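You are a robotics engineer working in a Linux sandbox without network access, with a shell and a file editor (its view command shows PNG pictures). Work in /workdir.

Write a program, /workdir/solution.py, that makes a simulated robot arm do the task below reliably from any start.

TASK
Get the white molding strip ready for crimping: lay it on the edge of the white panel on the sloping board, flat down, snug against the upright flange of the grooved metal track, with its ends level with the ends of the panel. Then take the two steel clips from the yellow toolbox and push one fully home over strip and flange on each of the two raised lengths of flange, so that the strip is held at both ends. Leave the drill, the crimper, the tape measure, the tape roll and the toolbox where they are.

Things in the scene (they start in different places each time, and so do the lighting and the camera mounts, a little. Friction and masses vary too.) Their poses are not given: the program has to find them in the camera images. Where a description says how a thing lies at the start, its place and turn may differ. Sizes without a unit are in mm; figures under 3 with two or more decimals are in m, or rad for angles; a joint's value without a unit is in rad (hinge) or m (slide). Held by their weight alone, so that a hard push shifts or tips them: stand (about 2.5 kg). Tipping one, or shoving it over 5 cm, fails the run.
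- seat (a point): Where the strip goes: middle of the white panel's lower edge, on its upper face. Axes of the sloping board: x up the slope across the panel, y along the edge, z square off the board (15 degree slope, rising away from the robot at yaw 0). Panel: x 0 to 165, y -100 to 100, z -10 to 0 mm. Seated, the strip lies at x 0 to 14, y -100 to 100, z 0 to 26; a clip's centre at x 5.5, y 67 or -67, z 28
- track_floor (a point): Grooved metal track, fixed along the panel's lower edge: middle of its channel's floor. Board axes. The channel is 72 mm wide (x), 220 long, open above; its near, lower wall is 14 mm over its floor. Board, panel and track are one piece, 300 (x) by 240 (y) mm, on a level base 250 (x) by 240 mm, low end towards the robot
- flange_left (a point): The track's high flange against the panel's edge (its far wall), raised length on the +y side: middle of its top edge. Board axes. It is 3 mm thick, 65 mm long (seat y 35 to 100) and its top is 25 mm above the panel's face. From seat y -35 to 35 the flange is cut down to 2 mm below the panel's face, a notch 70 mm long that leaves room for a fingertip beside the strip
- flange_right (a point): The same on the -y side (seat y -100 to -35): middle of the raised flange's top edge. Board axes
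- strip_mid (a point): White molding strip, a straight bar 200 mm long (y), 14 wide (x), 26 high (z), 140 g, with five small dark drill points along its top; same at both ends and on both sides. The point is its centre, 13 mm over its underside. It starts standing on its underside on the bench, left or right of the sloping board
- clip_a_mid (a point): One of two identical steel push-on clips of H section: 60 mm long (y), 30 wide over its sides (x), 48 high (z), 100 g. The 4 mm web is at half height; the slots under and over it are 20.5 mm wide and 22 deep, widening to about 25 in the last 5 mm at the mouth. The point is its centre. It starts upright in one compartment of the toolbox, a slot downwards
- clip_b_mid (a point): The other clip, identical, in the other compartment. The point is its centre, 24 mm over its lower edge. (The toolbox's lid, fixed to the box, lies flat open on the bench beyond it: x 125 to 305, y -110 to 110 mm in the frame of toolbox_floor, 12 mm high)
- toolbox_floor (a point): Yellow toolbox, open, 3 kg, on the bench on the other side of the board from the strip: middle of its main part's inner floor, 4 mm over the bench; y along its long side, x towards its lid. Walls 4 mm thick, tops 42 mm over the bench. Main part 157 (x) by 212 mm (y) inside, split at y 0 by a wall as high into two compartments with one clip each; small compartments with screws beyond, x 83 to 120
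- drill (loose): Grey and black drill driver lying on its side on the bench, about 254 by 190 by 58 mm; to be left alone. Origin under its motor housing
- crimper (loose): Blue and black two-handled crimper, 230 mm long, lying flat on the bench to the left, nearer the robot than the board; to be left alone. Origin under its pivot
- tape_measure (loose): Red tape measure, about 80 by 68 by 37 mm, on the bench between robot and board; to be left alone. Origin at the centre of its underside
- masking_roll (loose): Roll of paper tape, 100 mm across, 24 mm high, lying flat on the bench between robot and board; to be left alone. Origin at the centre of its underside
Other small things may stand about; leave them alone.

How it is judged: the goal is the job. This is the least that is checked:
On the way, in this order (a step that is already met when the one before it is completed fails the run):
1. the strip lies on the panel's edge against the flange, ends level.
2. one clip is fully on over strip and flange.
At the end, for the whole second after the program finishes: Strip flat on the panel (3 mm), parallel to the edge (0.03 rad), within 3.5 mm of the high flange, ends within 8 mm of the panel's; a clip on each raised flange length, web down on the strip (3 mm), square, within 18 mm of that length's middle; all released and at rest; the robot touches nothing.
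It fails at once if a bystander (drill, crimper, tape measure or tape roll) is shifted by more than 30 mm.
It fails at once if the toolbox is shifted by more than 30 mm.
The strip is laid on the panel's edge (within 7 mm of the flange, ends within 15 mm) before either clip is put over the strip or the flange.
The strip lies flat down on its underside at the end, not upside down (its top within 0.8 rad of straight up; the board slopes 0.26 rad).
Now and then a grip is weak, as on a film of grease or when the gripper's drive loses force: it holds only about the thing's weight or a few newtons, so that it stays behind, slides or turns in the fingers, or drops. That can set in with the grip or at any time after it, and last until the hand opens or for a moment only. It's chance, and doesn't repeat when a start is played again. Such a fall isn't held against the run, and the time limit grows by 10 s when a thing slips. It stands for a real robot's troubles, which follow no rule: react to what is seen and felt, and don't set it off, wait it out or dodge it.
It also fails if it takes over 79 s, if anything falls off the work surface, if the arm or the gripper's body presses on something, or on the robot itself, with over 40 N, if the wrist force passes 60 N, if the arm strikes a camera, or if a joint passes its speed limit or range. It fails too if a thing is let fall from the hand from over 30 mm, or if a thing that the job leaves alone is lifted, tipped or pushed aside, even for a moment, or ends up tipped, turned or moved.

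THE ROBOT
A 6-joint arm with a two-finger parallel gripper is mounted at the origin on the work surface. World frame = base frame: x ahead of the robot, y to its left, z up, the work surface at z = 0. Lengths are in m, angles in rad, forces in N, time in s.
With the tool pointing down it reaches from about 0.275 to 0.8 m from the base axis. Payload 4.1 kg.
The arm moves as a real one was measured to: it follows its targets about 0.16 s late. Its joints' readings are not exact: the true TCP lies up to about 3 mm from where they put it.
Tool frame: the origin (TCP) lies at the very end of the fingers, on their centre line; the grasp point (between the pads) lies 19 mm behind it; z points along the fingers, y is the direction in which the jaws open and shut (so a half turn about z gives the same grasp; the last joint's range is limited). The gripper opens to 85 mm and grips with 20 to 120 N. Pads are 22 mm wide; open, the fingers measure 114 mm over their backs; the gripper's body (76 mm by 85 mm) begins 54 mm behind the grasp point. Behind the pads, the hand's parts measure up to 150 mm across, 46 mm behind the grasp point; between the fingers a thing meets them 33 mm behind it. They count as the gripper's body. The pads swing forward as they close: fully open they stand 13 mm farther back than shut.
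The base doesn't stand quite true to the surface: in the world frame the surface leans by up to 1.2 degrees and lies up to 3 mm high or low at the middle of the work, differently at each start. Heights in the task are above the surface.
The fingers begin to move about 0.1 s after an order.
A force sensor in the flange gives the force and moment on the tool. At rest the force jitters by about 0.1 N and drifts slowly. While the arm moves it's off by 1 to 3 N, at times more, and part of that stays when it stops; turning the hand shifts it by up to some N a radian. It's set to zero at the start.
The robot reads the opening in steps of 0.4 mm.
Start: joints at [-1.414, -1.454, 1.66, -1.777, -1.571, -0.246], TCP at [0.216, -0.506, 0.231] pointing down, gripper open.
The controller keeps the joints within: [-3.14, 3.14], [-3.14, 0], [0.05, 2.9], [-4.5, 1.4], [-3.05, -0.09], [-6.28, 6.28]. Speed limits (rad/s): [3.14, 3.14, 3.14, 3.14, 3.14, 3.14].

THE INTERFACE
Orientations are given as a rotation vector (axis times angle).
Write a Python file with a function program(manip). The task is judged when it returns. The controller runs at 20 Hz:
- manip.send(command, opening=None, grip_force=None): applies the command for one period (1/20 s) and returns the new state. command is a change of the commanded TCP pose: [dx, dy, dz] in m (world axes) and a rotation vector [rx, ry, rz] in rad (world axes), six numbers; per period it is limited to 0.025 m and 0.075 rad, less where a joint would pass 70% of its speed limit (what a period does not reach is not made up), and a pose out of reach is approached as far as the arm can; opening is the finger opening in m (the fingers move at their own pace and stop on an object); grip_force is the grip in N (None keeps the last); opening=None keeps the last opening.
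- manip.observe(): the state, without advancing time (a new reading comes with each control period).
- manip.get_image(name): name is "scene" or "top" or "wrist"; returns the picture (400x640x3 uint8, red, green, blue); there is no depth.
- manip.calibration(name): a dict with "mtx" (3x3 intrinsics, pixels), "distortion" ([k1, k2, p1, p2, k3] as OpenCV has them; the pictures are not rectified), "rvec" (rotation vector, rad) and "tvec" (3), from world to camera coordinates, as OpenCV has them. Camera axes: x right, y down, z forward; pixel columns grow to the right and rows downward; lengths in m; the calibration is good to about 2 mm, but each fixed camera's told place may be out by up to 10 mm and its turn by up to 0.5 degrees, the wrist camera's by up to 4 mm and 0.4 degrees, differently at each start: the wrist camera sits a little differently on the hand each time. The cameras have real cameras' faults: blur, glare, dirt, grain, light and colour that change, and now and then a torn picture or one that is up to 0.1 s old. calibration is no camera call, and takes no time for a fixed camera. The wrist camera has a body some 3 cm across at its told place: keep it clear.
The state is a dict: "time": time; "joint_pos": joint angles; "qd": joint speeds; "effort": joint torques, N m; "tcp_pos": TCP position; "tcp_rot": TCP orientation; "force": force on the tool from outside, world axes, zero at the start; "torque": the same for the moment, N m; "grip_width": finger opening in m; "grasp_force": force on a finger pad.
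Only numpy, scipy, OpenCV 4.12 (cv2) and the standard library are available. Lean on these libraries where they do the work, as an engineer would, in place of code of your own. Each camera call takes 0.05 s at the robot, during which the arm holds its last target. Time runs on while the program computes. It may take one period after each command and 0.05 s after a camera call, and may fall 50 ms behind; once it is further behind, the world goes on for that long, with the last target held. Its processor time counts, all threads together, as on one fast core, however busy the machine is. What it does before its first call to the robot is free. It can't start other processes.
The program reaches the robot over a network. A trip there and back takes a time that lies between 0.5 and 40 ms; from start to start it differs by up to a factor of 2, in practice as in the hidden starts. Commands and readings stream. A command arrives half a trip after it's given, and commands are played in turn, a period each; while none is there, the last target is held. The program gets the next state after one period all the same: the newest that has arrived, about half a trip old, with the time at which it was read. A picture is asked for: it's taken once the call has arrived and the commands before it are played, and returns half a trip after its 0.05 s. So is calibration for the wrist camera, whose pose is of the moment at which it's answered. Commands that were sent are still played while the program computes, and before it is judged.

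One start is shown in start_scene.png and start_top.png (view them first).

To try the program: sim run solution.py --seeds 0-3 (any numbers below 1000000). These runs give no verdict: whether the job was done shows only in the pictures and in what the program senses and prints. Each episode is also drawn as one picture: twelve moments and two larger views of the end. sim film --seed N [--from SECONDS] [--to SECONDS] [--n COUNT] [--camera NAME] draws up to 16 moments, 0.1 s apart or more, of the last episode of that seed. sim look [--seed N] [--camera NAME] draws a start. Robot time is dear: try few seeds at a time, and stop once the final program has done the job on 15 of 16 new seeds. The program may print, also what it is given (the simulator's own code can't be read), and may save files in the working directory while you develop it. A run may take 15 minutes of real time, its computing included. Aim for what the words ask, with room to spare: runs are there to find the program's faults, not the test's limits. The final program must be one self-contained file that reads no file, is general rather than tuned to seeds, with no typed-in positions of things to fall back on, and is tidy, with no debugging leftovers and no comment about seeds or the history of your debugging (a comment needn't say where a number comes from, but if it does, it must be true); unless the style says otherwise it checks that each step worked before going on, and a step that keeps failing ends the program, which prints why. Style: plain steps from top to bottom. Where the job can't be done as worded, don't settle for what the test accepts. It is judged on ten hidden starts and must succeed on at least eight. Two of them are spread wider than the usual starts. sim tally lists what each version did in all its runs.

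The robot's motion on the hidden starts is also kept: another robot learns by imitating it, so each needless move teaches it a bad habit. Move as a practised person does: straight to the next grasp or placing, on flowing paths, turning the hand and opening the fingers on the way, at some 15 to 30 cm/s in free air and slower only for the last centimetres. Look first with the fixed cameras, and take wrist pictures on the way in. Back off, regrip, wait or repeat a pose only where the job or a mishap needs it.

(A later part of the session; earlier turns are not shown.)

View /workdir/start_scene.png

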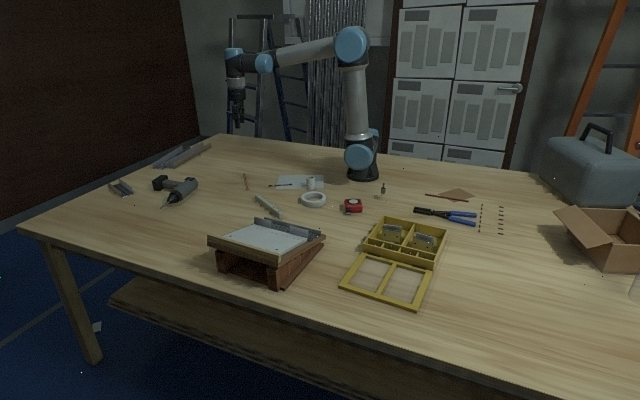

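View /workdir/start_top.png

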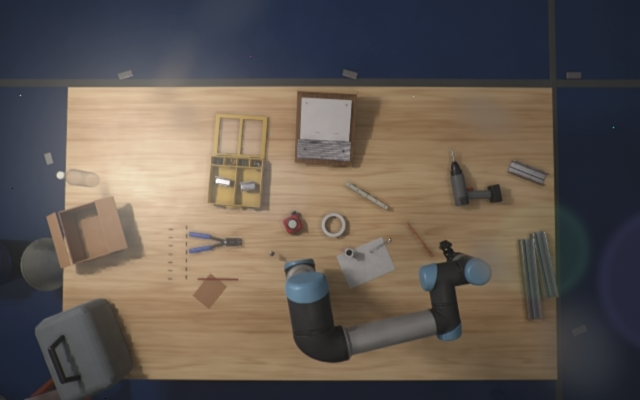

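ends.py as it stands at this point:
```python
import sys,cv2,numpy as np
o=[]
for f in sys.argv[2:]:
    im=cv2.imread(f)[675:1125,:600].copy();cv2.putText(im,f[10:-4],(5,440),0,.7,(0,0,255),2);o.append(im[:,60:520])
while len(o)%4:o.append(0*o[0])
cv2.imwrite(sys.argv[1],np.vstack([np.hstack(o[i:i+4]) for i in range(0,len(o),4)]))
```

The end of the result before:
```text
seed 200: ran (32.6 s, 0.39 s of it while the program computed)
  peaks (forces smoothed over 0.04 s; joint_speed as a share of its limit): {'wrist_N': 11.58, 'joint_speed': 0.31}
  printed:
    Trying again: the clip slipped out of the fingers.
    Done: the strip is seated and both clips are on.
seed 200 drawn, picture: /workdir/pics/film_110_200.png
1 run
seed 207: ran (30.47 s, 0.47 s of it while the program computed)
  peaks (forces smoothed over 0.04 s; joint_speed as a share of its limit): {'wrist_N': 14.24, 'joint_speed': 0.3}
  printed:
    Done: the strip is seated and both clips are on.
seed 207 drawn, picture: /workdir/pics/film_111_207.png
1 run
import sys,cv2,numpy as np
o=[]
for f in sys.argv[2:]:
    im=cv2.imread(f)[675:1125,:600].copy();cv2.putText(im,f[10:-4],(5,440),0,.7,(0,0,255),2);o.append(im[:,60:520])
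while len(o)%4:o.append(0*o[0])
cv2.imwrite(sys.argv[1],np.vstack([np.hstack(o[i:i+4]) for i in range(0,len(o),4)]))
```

```bash
cd /workdir && sim run solution.py --seeds 300-315 2>&1 | grep -v drawn; python3 ends.py c.png $(ls pics/film_*_3[01][0-9].png); sed -n 320,436p solution.py
```

```text
seed 300: ran (28.82 s, 0.43 s of it while the program computed)
  peaks (forces smoothed over 0.04 s; joint_speed as a share of its limit): {'wrist_N': 20.07, 'joint_speed': 0.28}
  printed:
    Done: the strip is seated and both clips are on.
seed 301: ran (37.36 s, 0.38 s of it while the program computed)
  peaks (forces smoothed over 0.04 s; joint_speed as a share of its limit): {'wrist_N': 19.25, 'joint_speed': 0.46}
  printed:
    Trying again: the clip slipped out of the fingers.
    Trying again: the clip slipped out of the fingers.
    Done: the strip is seated and both clips are on.
seed 302: ran (27.41 s, 0.67 s of it while the program computed)
  peaks (forces smoothed over 0.04 s; joint_speed as a share of its limit): {'wrist_N': 18.46, 'joint_speed': 0.27}
  printed:
    Done: the strip is seated and both clips are on.
seed 303: ran (29.09 s, 0.47 s of it while the program computed)
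  peaks (forces smoothed over 0.04 s; joint_speed as a share of its limit): {'wrist_N': 20.38, 'joint_speed': 0.26}
  printed:
    Done: the strip is seated and both clips are on.
seed 304: ran (27.05 s, 0.5 s of it while the program computed)
  peaks (forces smoothed over 0.04 s; joint_speed as a share of its limit): {'wrist_N': 13.32, 'joint_speed': 0.36}
  printed:
    Done: the strip is seated and both clips are on.
seed 305: ran (33.79 s, 0.48 s of it while the program computed)
  peaks (forces smoothed over 0.04 s; joint_speed as a share of its limit): {'wrist_N': 12.79, 'joint_speed': 0.3}
  printed:
    Trying again: the clip slipped out of the fingers.
    Done: the strip is seated and both clips are on.
seed 306: ran (33.27 s, 0.48 s of it while the program computed)
  peaks (forces smoothed over 0.04 s; joint_speed as a share of its limit): {'wrist_N': 11.49, 'joint_speed': 0.34}
  printed:
    Done: the strip is seated and both clips are on.
seed 307: ran (30.78 s, 0.45 s of it while the program computed)
  peaks (forces smoothed over 0.04 s; joint_speed as a share of its limit): {'wrist_N': 19.51, 'joint_speed': 0.25}
  printed:
    Done: the strip is seated and both clips are on.
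seed 308: ran (28.54 s, 0.44 s of it while the program computed)
  peaks (forces smoothed over 0.04 s; joint_speed as a share of its limit): {'wrist_N': 17.12, 'joint_speed': 0.26}
  printed:
    Done: the strip is seated and both clips are on.
seed 309: ran (36.98 s, 1.1 s of it while the program computed)
  peaks (forces smoothed over 0.04 s; joint_speed as a share of its limit): {'wrist_N': 12.33, 'joint_speed': 0.25}
  printed:
    Done: the strip is seated and both clips are on.
seed 310: ran (27.26 s, 0.38 s of it while the program computed)
  peaks (forces smoothed over 0.04 s; joint_speed as a share of its limit): {'wrist_N': 18.91, 'joint_speed': 0.34}
  printed:
    Done: the strip is seated and both clips are on.
seed 311: ran (28.32 s, 0.39 s of it while the program computed)
  peaks (forces smoothed over 0.04 s; joint_speed as a share of its limit): {'wrist_N': 18.09, 'joint_speed': 0.38}
  printed:
    Done: the strip is seated and both clips are on.
seed 312: ran (29.33 s, 0.42 s of it while the program computed)
  peaks (forces smoothed over 0.04 s; joint_speed as a share of its limit): {'wrist_N': 22.26, 'joint_speed': 0.26}
  printed:
    Done: the strip is seated and both clips are on.
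seed 313: ran (29.82 s, 0.54 s of it while the program computed)
  peaks (forces smoothed over 0.04 s; joint_speed as a share of its limit): {'wrist_N': 19.82, 'joint_speed': 0.27}
  printed:
    Done: the strip is seated and both clips are on.
seed 314: ran (30.2 s, 0.41 s of it while the program computed)
  peaks (forces smoothed over 0.04 s; joint_speed as a share of its limit): {'wrist_N': 14.68, 'joint_speed': 0.4}
  printed:
    Done: the strip is seated and both clips are on.
seed 315: ran (26.49 s, 0.4 s of it while the program computed)
  peaks (forces smoothed over 0.04 s; joint_speed as a share of its limit): {'wrist_N': 17.84, 'joint_speed': 0.22}
  printed:
    Done: the strip is seated and both clips are on.
16 run
        fits.append((T, quality - 10 * max(lean - 0.03, 0)))
        if fits[-1][1] > 0.8:
            break
    board, quality = best(fits)
    return board if quality > 0.6 else None


def search_part(view, part, guess, reach, swing, allowed):
    """Rough pose and score of a part on the bench or, for a sloping guess, on track, panel or strip."""
    if not sloping(guess):
        return search(view, part.cues_on_bench, guess, reach, swing, allowed)
    return best(search(view, part.cues_on_board, guess @ shift(z=h), reach, swing, allowed) for h in (-5, 2))


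def see_part(view, part, guess, allowed):
    """Pose of a part that lies near a guess in a close wrist picture, or None."""
    rough, score = search_part(view, part, guess, 44, 0.15 if part is STRIP else 0.6, allowed)
    if score < (0.65 if sloping(guess) else 0.45):
        return None
    if part is STRIP:
        edges = np.vstack([STRIP_RIM, DRILL_POINTS])
        strip, _ = best(fit(view, "blue", edges, rough @ shift(z=h), 8, [0.01, 0.005, 0.05], (12, 8, 5, 3, 3))
                        for h in (-7, 0, 7))
        _, top_up = fit(view, "blue", DRILL_POINTS, strip, 0.5, 0.002, (3, 3))
        return strip if top_up > 0.55 else None
    if part is CLIP and not sloping(guess):
        edges = np.vstack(CLIP_WALLS + CLIP_WEB_ENDS)
        return fit(view, "steel", edges, rough, [5, 5, 1.5], [0.003, 0.003, 0.2])[0]
    return fit(view, "blue", part.edges, rough, 2, [0.005, 0.005, 0.05], (5, 3, 3), signed=False)[0]


SLIDES = np.array(list(product([0], np.arange(-15, 16, 1.5), np.arange(-24, 25, 2))))


def between_jaws(view, part, guess):
    """Pose of a part in the plane of the jaws, in which it may have slid, and the fit's quality."""
    signed = part is STRIP
    _, n = view.edge_pixels(part.edges, guess)
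    uv = view.project(apply(guess, part.edges[:, :3] + SLIDES[:, None] * MM))
    contrast = np.clip((view.sample("white", uv + 2.5 * n) - view.sample("white", uv - 2.5 * n)) / 0.15, -1, 1)
    score = (contrast if signed else np.abs(contrast)).mean(1) - 0.012 * np.linalg.norm(SLIDES, axis=1)
    return fit(view, "blue", part.edges, guess @ shift(*SLIDES[score.argmax()]),
               [1, 2, 2], [0.005, 0.003, 0.01], (5, 3, 3), signed)


# ---------------------------------------------------------------------------- robot

FREE, NEAR, CAREFUL, FEEL = 0.28, 0.12, 0.03, 0.008     # speeds, m/s
TURN_RATE = 1.0        # rad/s
GRIP_FORCE = 30        # light, so that a part which meets something gives way in the fingers
SMOOTHING = 7          # periods over which targets are averaged; this rounds the paths' corners
LAG = 3                # periods by which the arm trails its commands

# Stops a move when the force against `direction` rises by `limit` newtons.
Guard = namedtuple("Guard", "direction limit")


class Robot:
    """Smooth guarded moves, the gripper and the wrist camera."""

    def __init__(self, manip):
        self.manip, self.state = manip, manip.observe()
        self.command = self.tcp()
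        self.targets = deque([self.command] * SMOOTHING, SMOOTHING)
        self.forces = deque([self.state["force"]] * 12, 12)
        self.opening, self.held = None, None
        self.lens = manip.calibration("wrist")
        self.mount = inv(pose(self.lens["tvec"], rot(self.lens["rvec"])) @ self.tcp())

    def tcp(self):
        return pose(self.state["tcp_pos"], rot(self.state["tcp_rot"]))

    def target(self):
        return self.targets[-1]

    def look(self):
        return View(self.manip.get_image("wrist"), self.lens, self.tcp(), self.mount)

    def calibrate_camera(self):
        """Correct the wrist camera's told place from where it sees the wide-open fingertips."""
        for _ in range(ATTEMPTS):
            view = self.look()
            seen, quality = fit(view, "red", FINGERTIPS, view.tcp, 4, 1e-5, (16, 10, 5, 3, 3))
            if quality > 0.7:
                self.mount = inv(seen) @ view.tcp @ self.mount
                return
        print("The fingertips are not seen clearly: using the wrist camera's told place.")

    def step(self, target):
        self.targets.append(target)
        mean, last = np.mean(self.targets, 0), self.command
        u, _, vt = np.linalg.svd(mean[:3, :3])
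        command = pose(mean[:3, 3], u @ vt)
        change = np.r_[command[:3, 3] - last[:3, 3], rotvec(command[:3, :3] @ last[:3, :3].T)]
        self.state = self.manip.send(change, opening=self.opening, grip_force=GRIP_FORCE)
        self.command = command
        self.forces.append(self.state["force"])
        if self.held and self.state["grip_width"] < (self.held.width - 6) * MM:
            name, self.held = self.held.name, None
            raise Slip(f"the {name} slipped out of the fingers")

    def move(self, goal, speed=FREE, guards=(), stop=False):
        """Head for a goal, flowing on into the next move unless `stop` is set.

        Returns the guard that halted the move, if any.
        """
        start = self.target()
        distance, angle = (np.linalg.norm(v) for v in offset(start, goal))
        n = max(1, int(np.ceil(max(distance * MM / speed, angle / TURN_RATE) / PERIOD)))
        for k in range(1, n + 1 + stop * SMOOTHING):
            self.step(between(start, goal, min(k / n, 1)))
            rise = self.forces[-1] - np.mean(list(islice(self.forces, 4)), 0)
            for guard in guards:
                if -rise @ guard.direction > guard.limit:
                    self.halt()
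                    return guard
        return None
```

View /workdir/c.png

```bash
cd /workdir && sim tally | tail -40; awk 'length>120' solution.py; grep -n -i 'seed\|dbg\|debug\|open(' solution.py; python3 -m pyflakes solution.py 2>&1 | head
```

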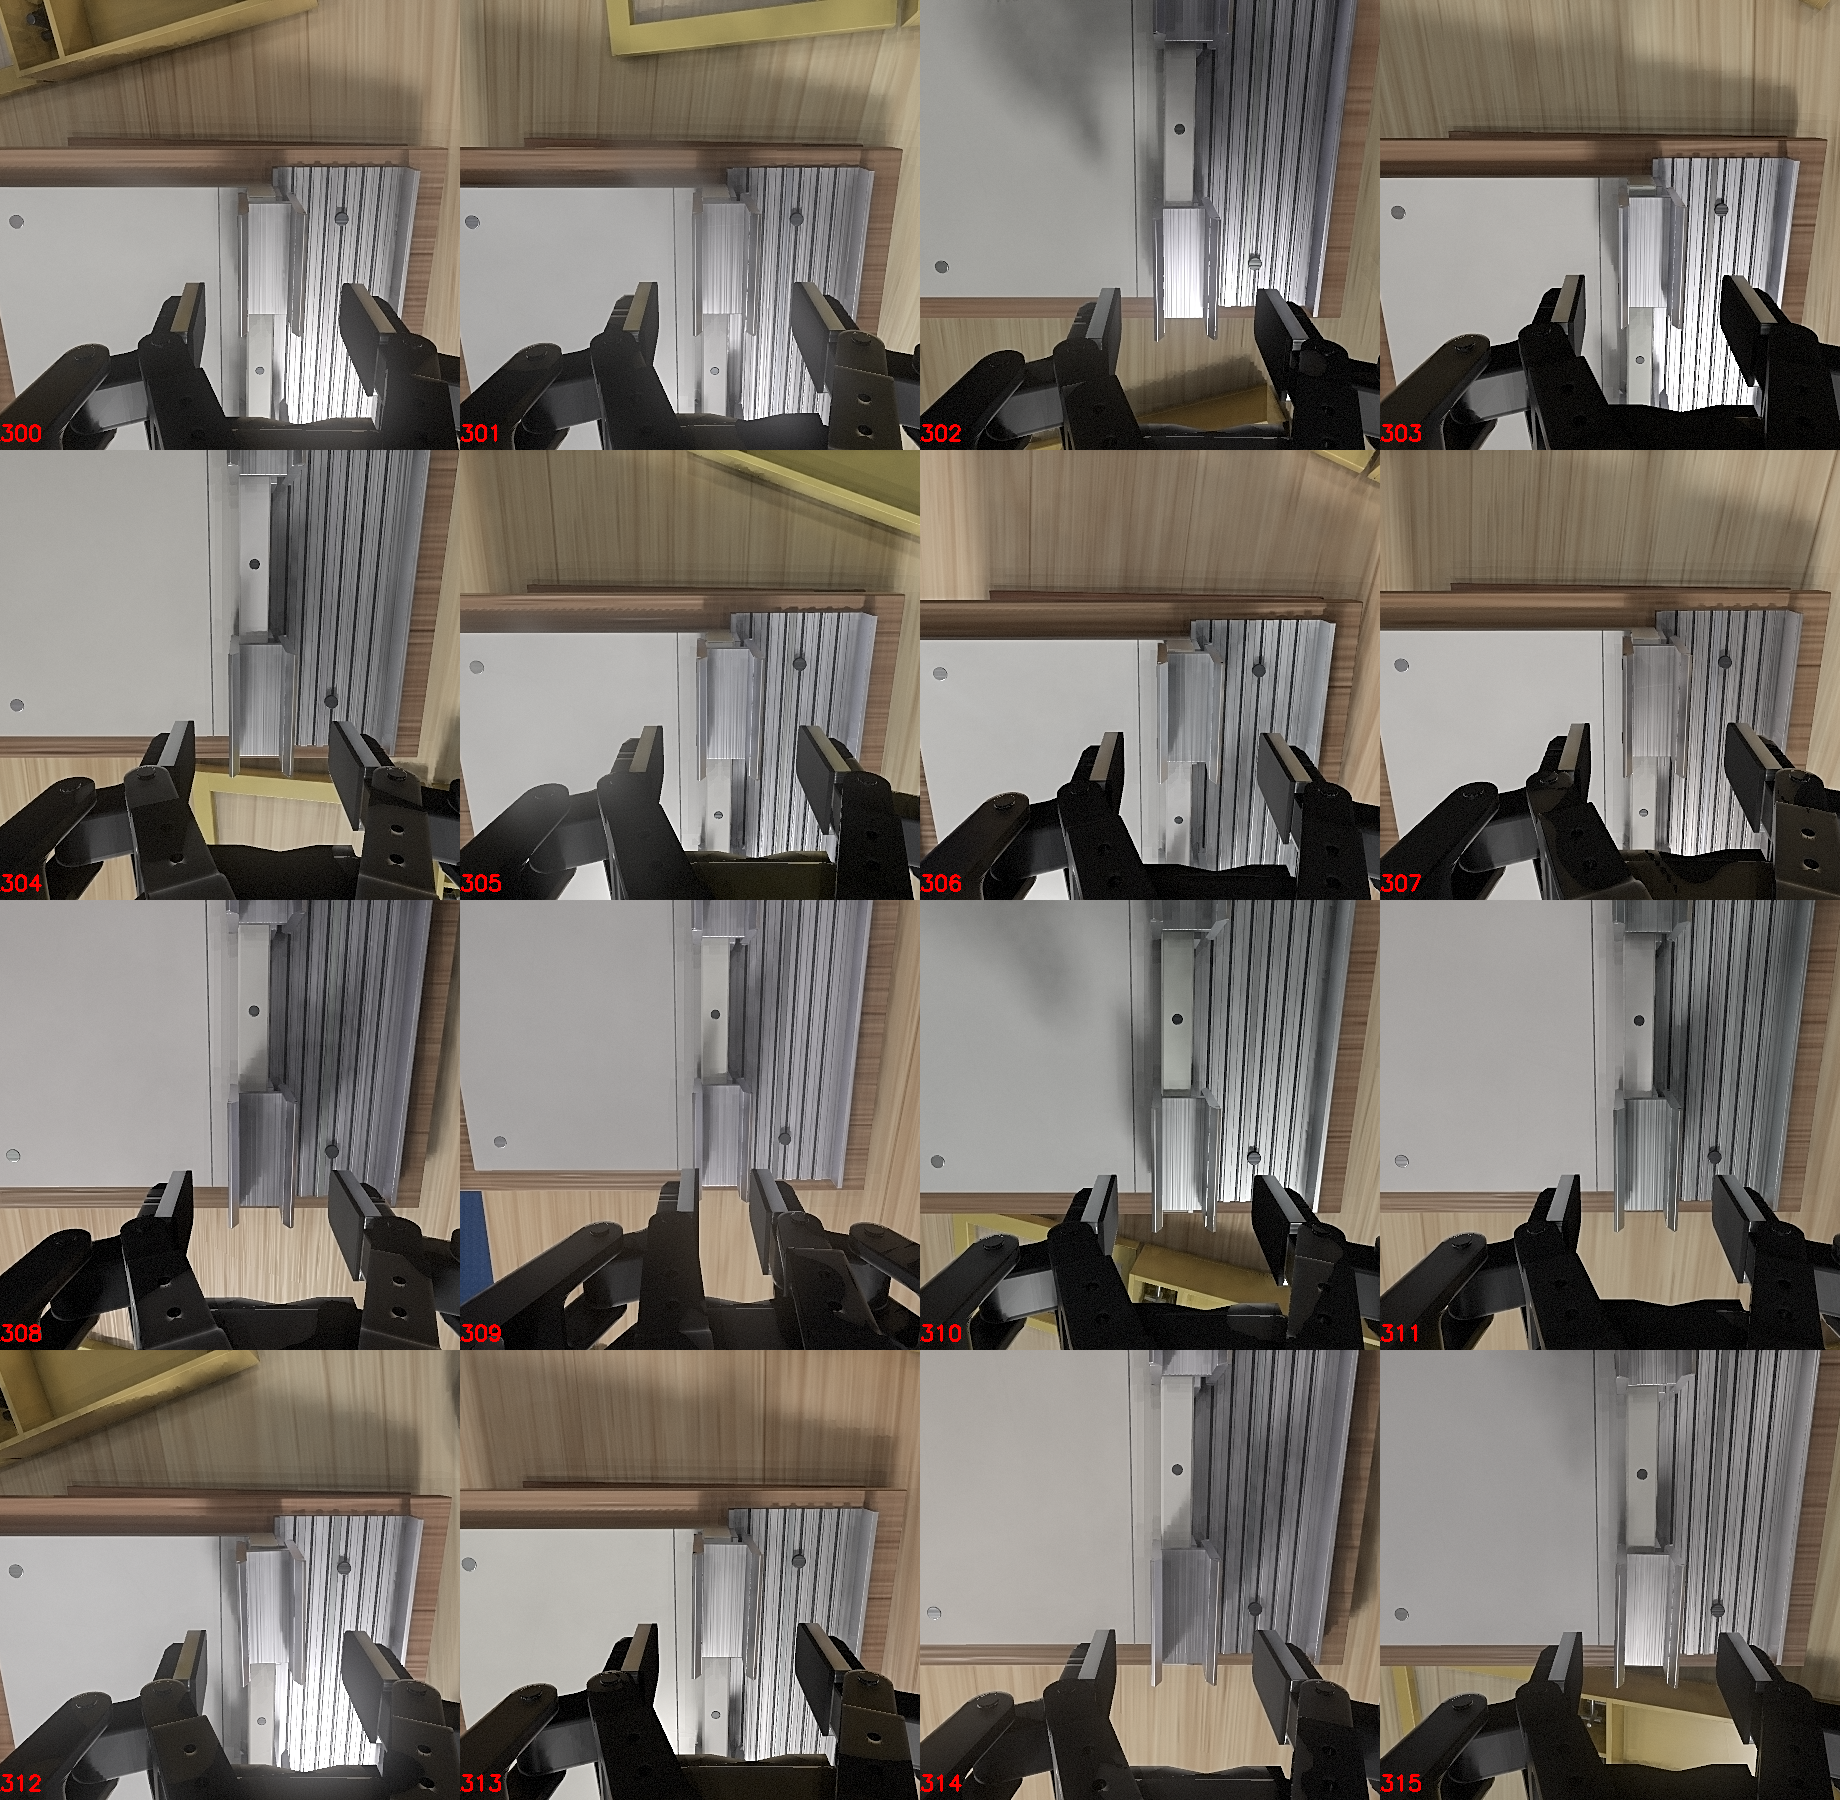

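```text
versions 1-6: 36 runs
version 7, dev.py: 1 runs, on seeds 11; peak wrist force 23 N, highest fall 59 mm, largest shift of a thing to be left alone 0 mm
version 8, dev.py: 3 runs, on seeds 11-13; peak wrist force 58 N, highest fall 102 mm, largest shift of a thing to be left alone 5 mm
version 9, dev.py: 3 runs, on seeds 11-13; peak wrist force 25 N, highest fall 57 mm, largest shift of a thing to be left alone 0 mm
version 10, dev.py: 3 runs, on seeds 11-13; peak wrist force 19 N, highest fall 17 mm, largest shift of a thing to be left alone 0 mm
version 11, dev.py: 1 runs, on seeds 14; peak wrist force 28 N, highest fall 72 mm, largest shift of a thing to be left alone 0 mm
version 12, dev.py: 2 runs, on seeds 15-16; peak wrist force 33 N, highest fall 88 mm, largest shift of a thing to be left alone 0 mm
version 13, dev.py: 2 runs, on seeds 17-18; peak wrist force 57 N, highest fall 42 mm, largest shift of a thing to be left alone 0 mm
version 14, probe0.py: 36 runs, on seeds 100-135; peak wrist force 0 N, highest fall 0 mm, largest shift of a thing to be left alone 0 mm
version 15, dev.py: 3 runs, on seeds 19-21; peak wrist force 40 N, highest fall 8 mm, largest shift of a thing to be left alone 0 mm
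version 16, solution.py: 16 runs, on seeds 200-215; peak wrist force 46 N, highest fall 0 mm, largest shift of a thing to be left alone 0 mm
version 17, dev.py: 3 runs, on seeds 200,206-207; peak wrist force 47 N, highest fall 1 mm, largest shift of a thing to be left alone 0 mm
version 18, solution.py as it stands: 18 runs, on seeds 200,207,300-315; peak wrist force 22 N, highest fall 0 mm, largest shift of a thing to be left alone 0 mm
```

```bash
cd /workdir && python3 -c "
import cv2,glob,numpy as np
fs=sorted(glob.glob('pics/film_*_3[01][0-9].png'))
print(cv2.imread(fs[0]).shape)
o=[]
for f in fs:
    im=cv2.imread(f)[675:1125,600:].copy();cv2.putText(im,f[-7:-4],(65,440),0,.7,(0,0,255),2);o.append(im[:,60:540])
cv2.imwrite('c2.png',np.vstack([np.hstack(o[i:i+4]) for i in range(0,16,4)]))
"; ls pics/film_*_30[69].png; cp pics/film_*_309.png f309.png; cp pics/film_*_306.png f306.png
```

View /workdir/c2.png

View /workdir/f309.png

View /workdir/f306.png

```text
(1125, 1200, 3)
pics/film_127_306.png
pics/film_127_309.png
```

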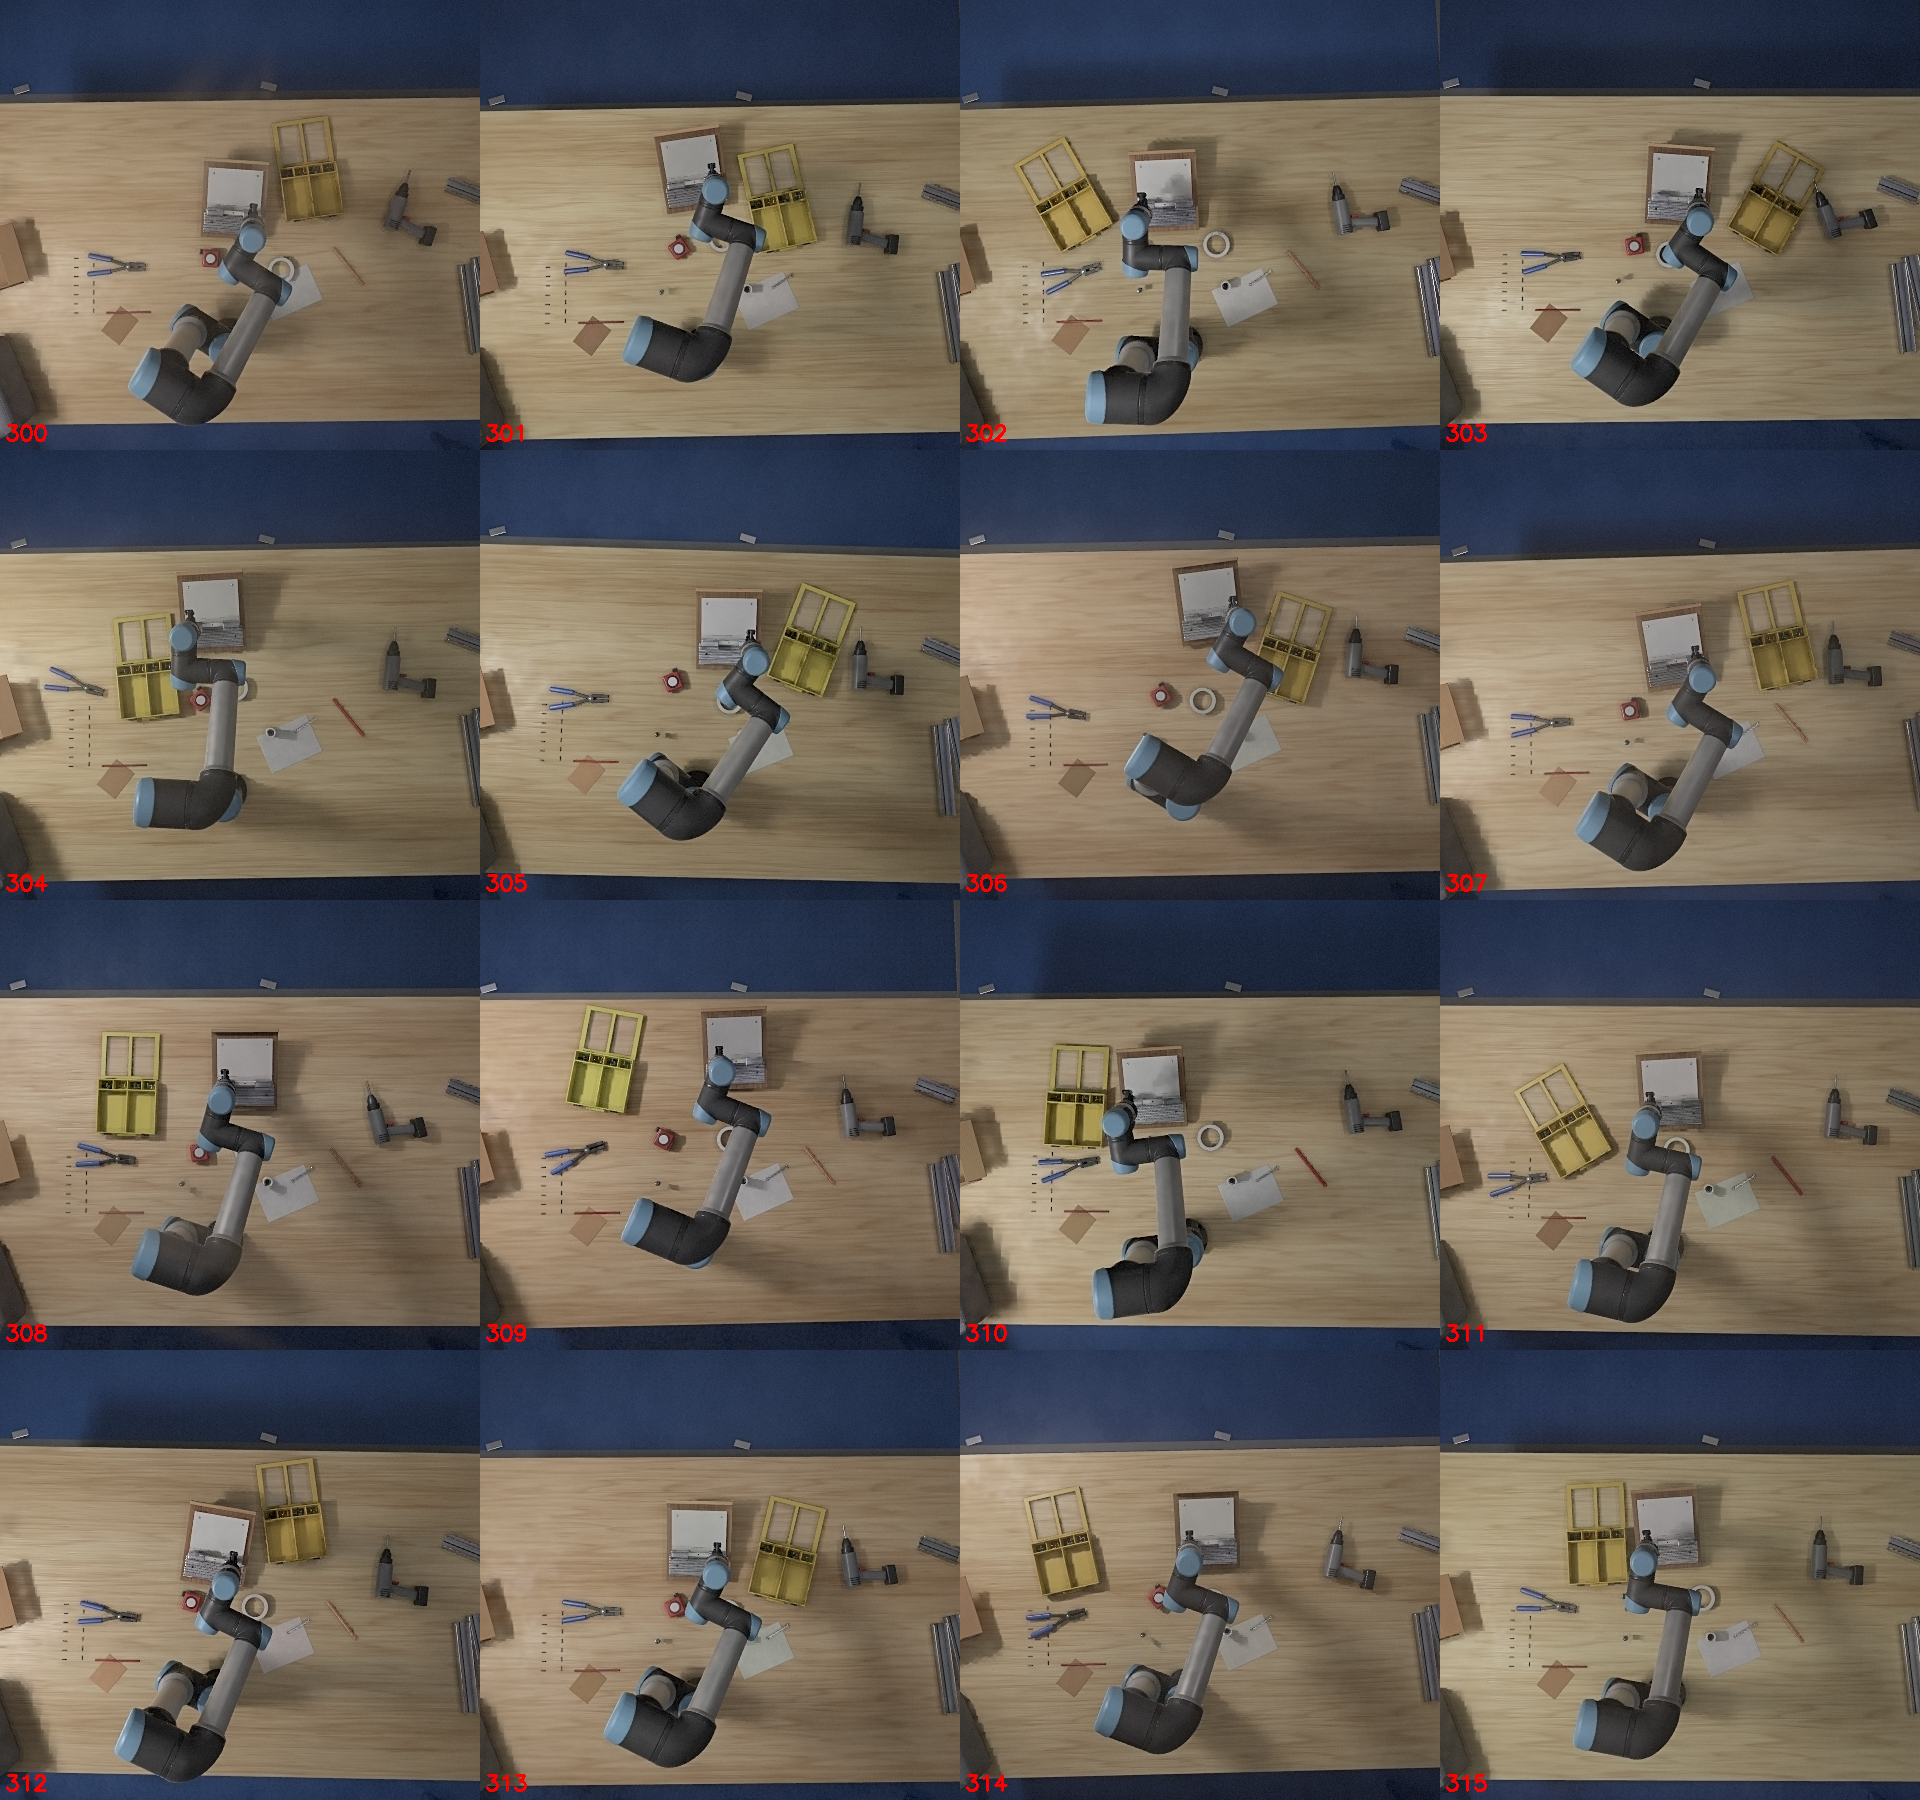

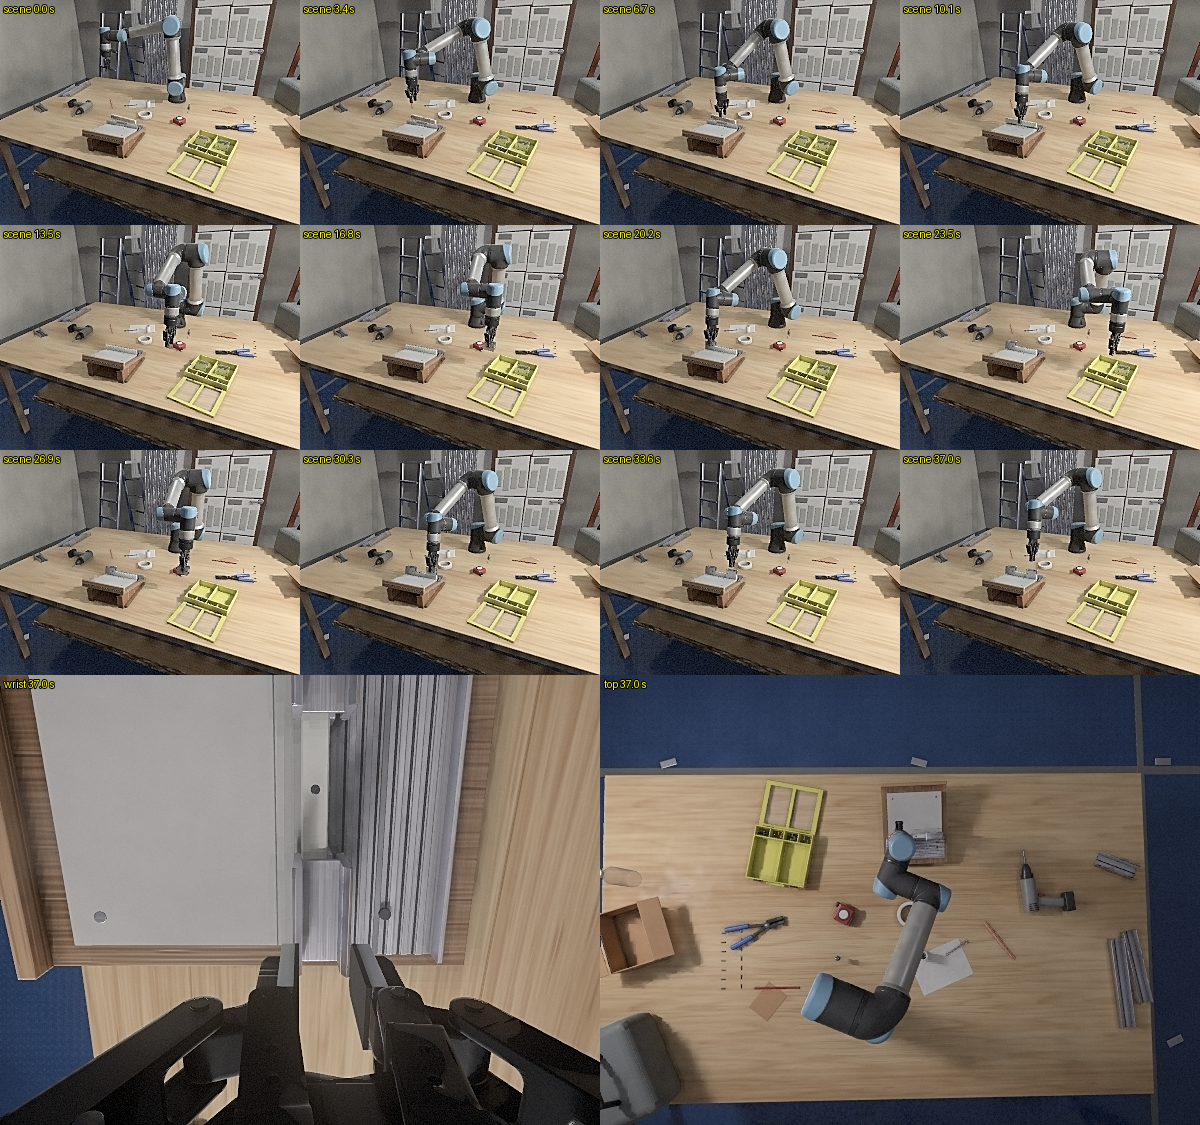

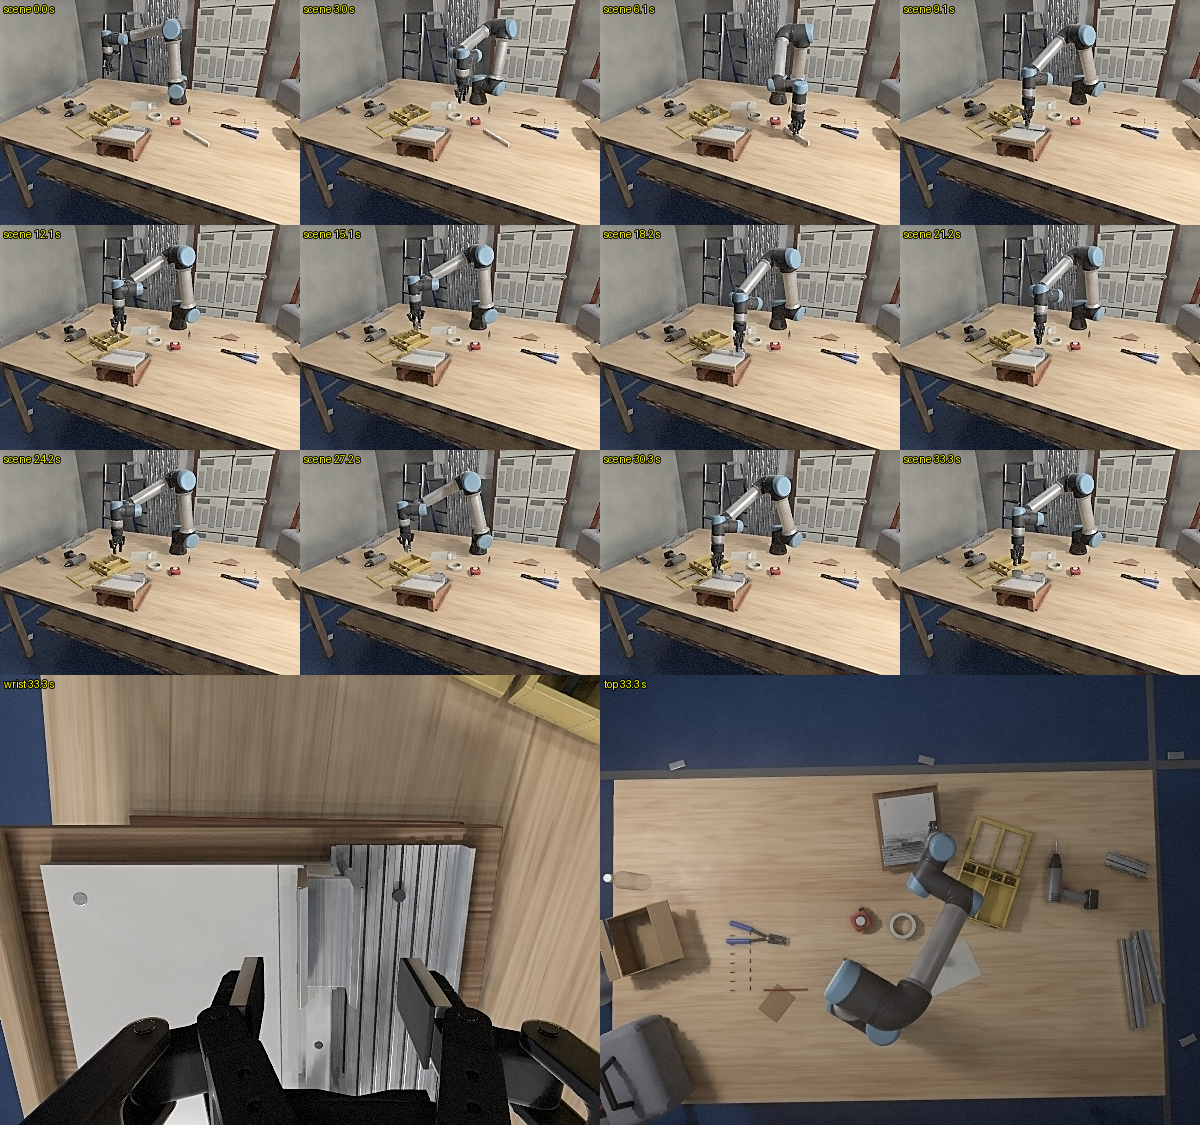

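```bash
cd /workdir && for p in 300:28.8 301:37.3 303:29 305:33.7 306:33.2 307:30.7 312:29.3 313:29.8; do s=${p%:*}; t=${p#*:}; sim film --seed $s --from $(python3 -c "print($t-14 if $s in (301,305) else $t-12.5)") --to $(python3 -c "print($t-8.5)") --n 4 --camera wrist; done
```

```text
picture: /workdir/pics/part_0_300.png
picture: /workdir/pics/part_1_301.png
picture: /workdir/pics/part_2_303.png
picture: /workdir/pics/part_3_305.png
picture: /workdir/pics/part_4_306.png
picture: /workdir/pics/part_5_307.png
picture: /workdir/pics/part_6_312.png
picture: /workdir/pics/part_7_313.png
```

```bash
cd /workdir && python3 -c "
import cv2,glob,numpy as np
fs=sorted(glob.glob('pics/part_[0-7]_3*.png'))
ims=[cv2.imread(f) for f in fs];print(ims[0].shape)
ims=[cv2.resize(i,(1600,int(i.shape[0]*1600/i.shape[1]))) if i.shape[1]>2.5*i.shape[0] else cv2.resize(i,(800,int(i.shape[0]*800/i.shape[1]))) for i in ims]
cv2.imwrite('c3.png',np.vstack(ims) if ims[0].shape[1]==1600 else np.vstack([np.hstack(ims[i:i+2]) for i in range(0,8,2)]))"
```

View /workdir/c3.png

```text
(900, 1200, 3)
```

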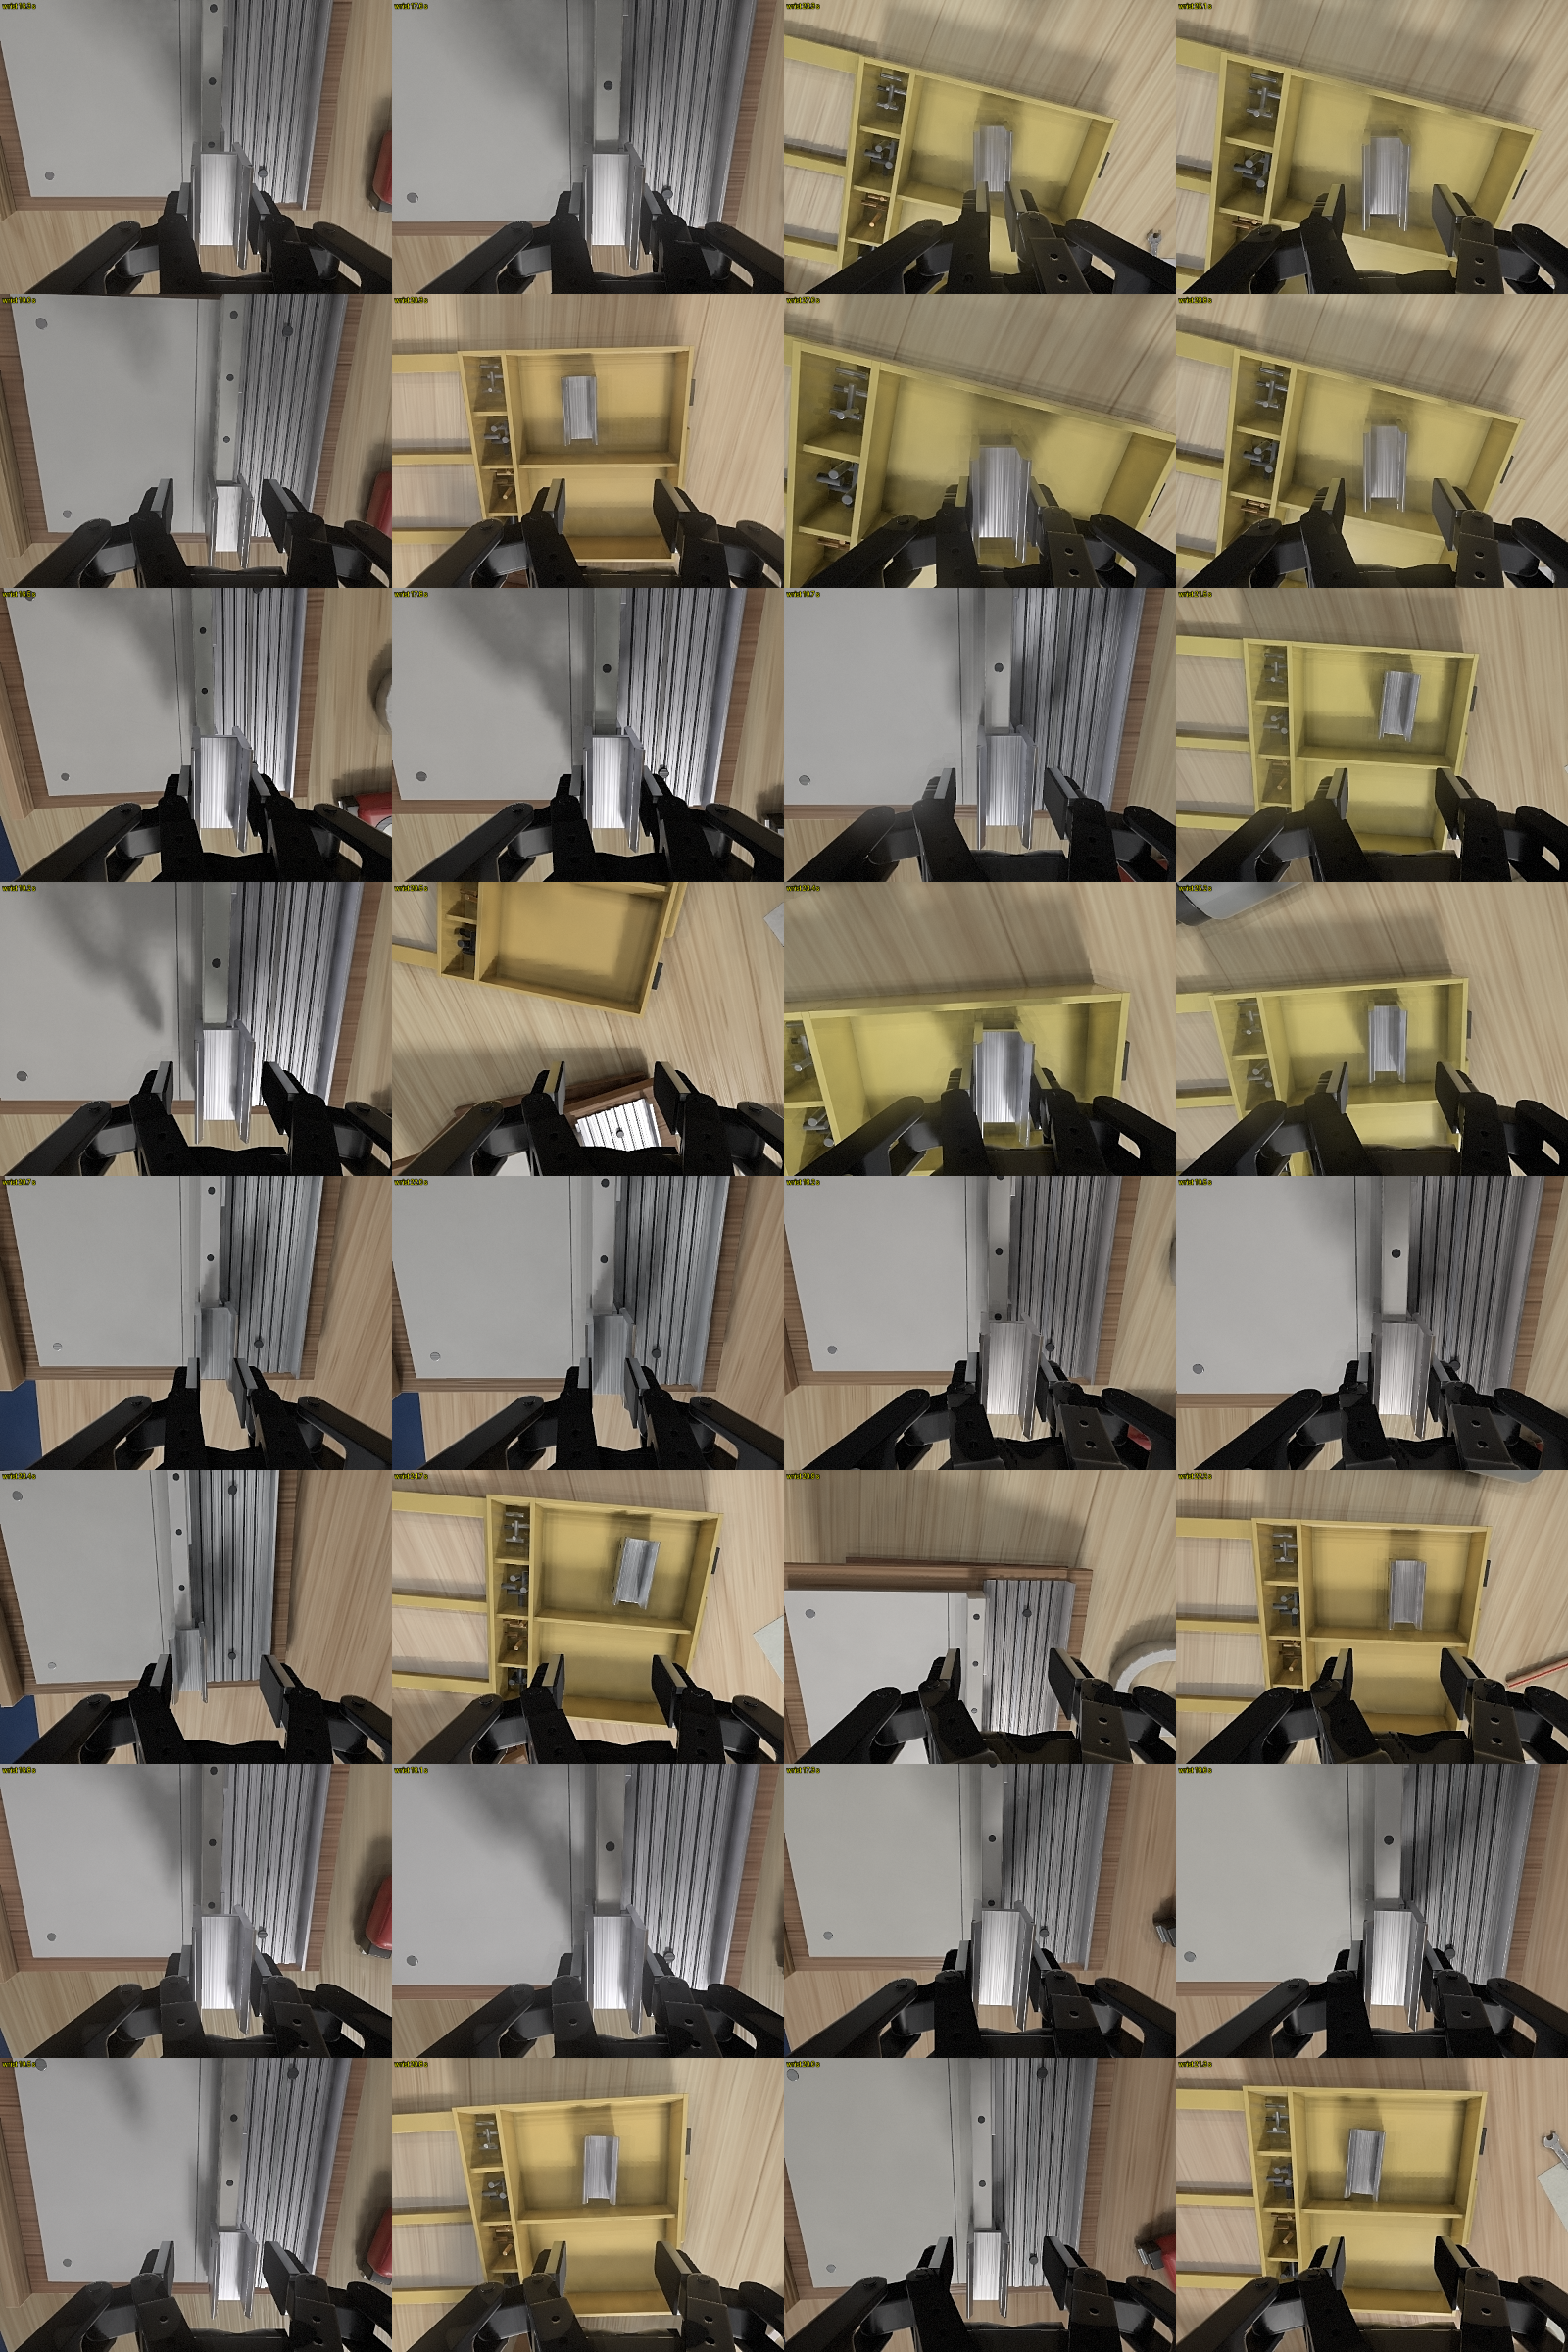

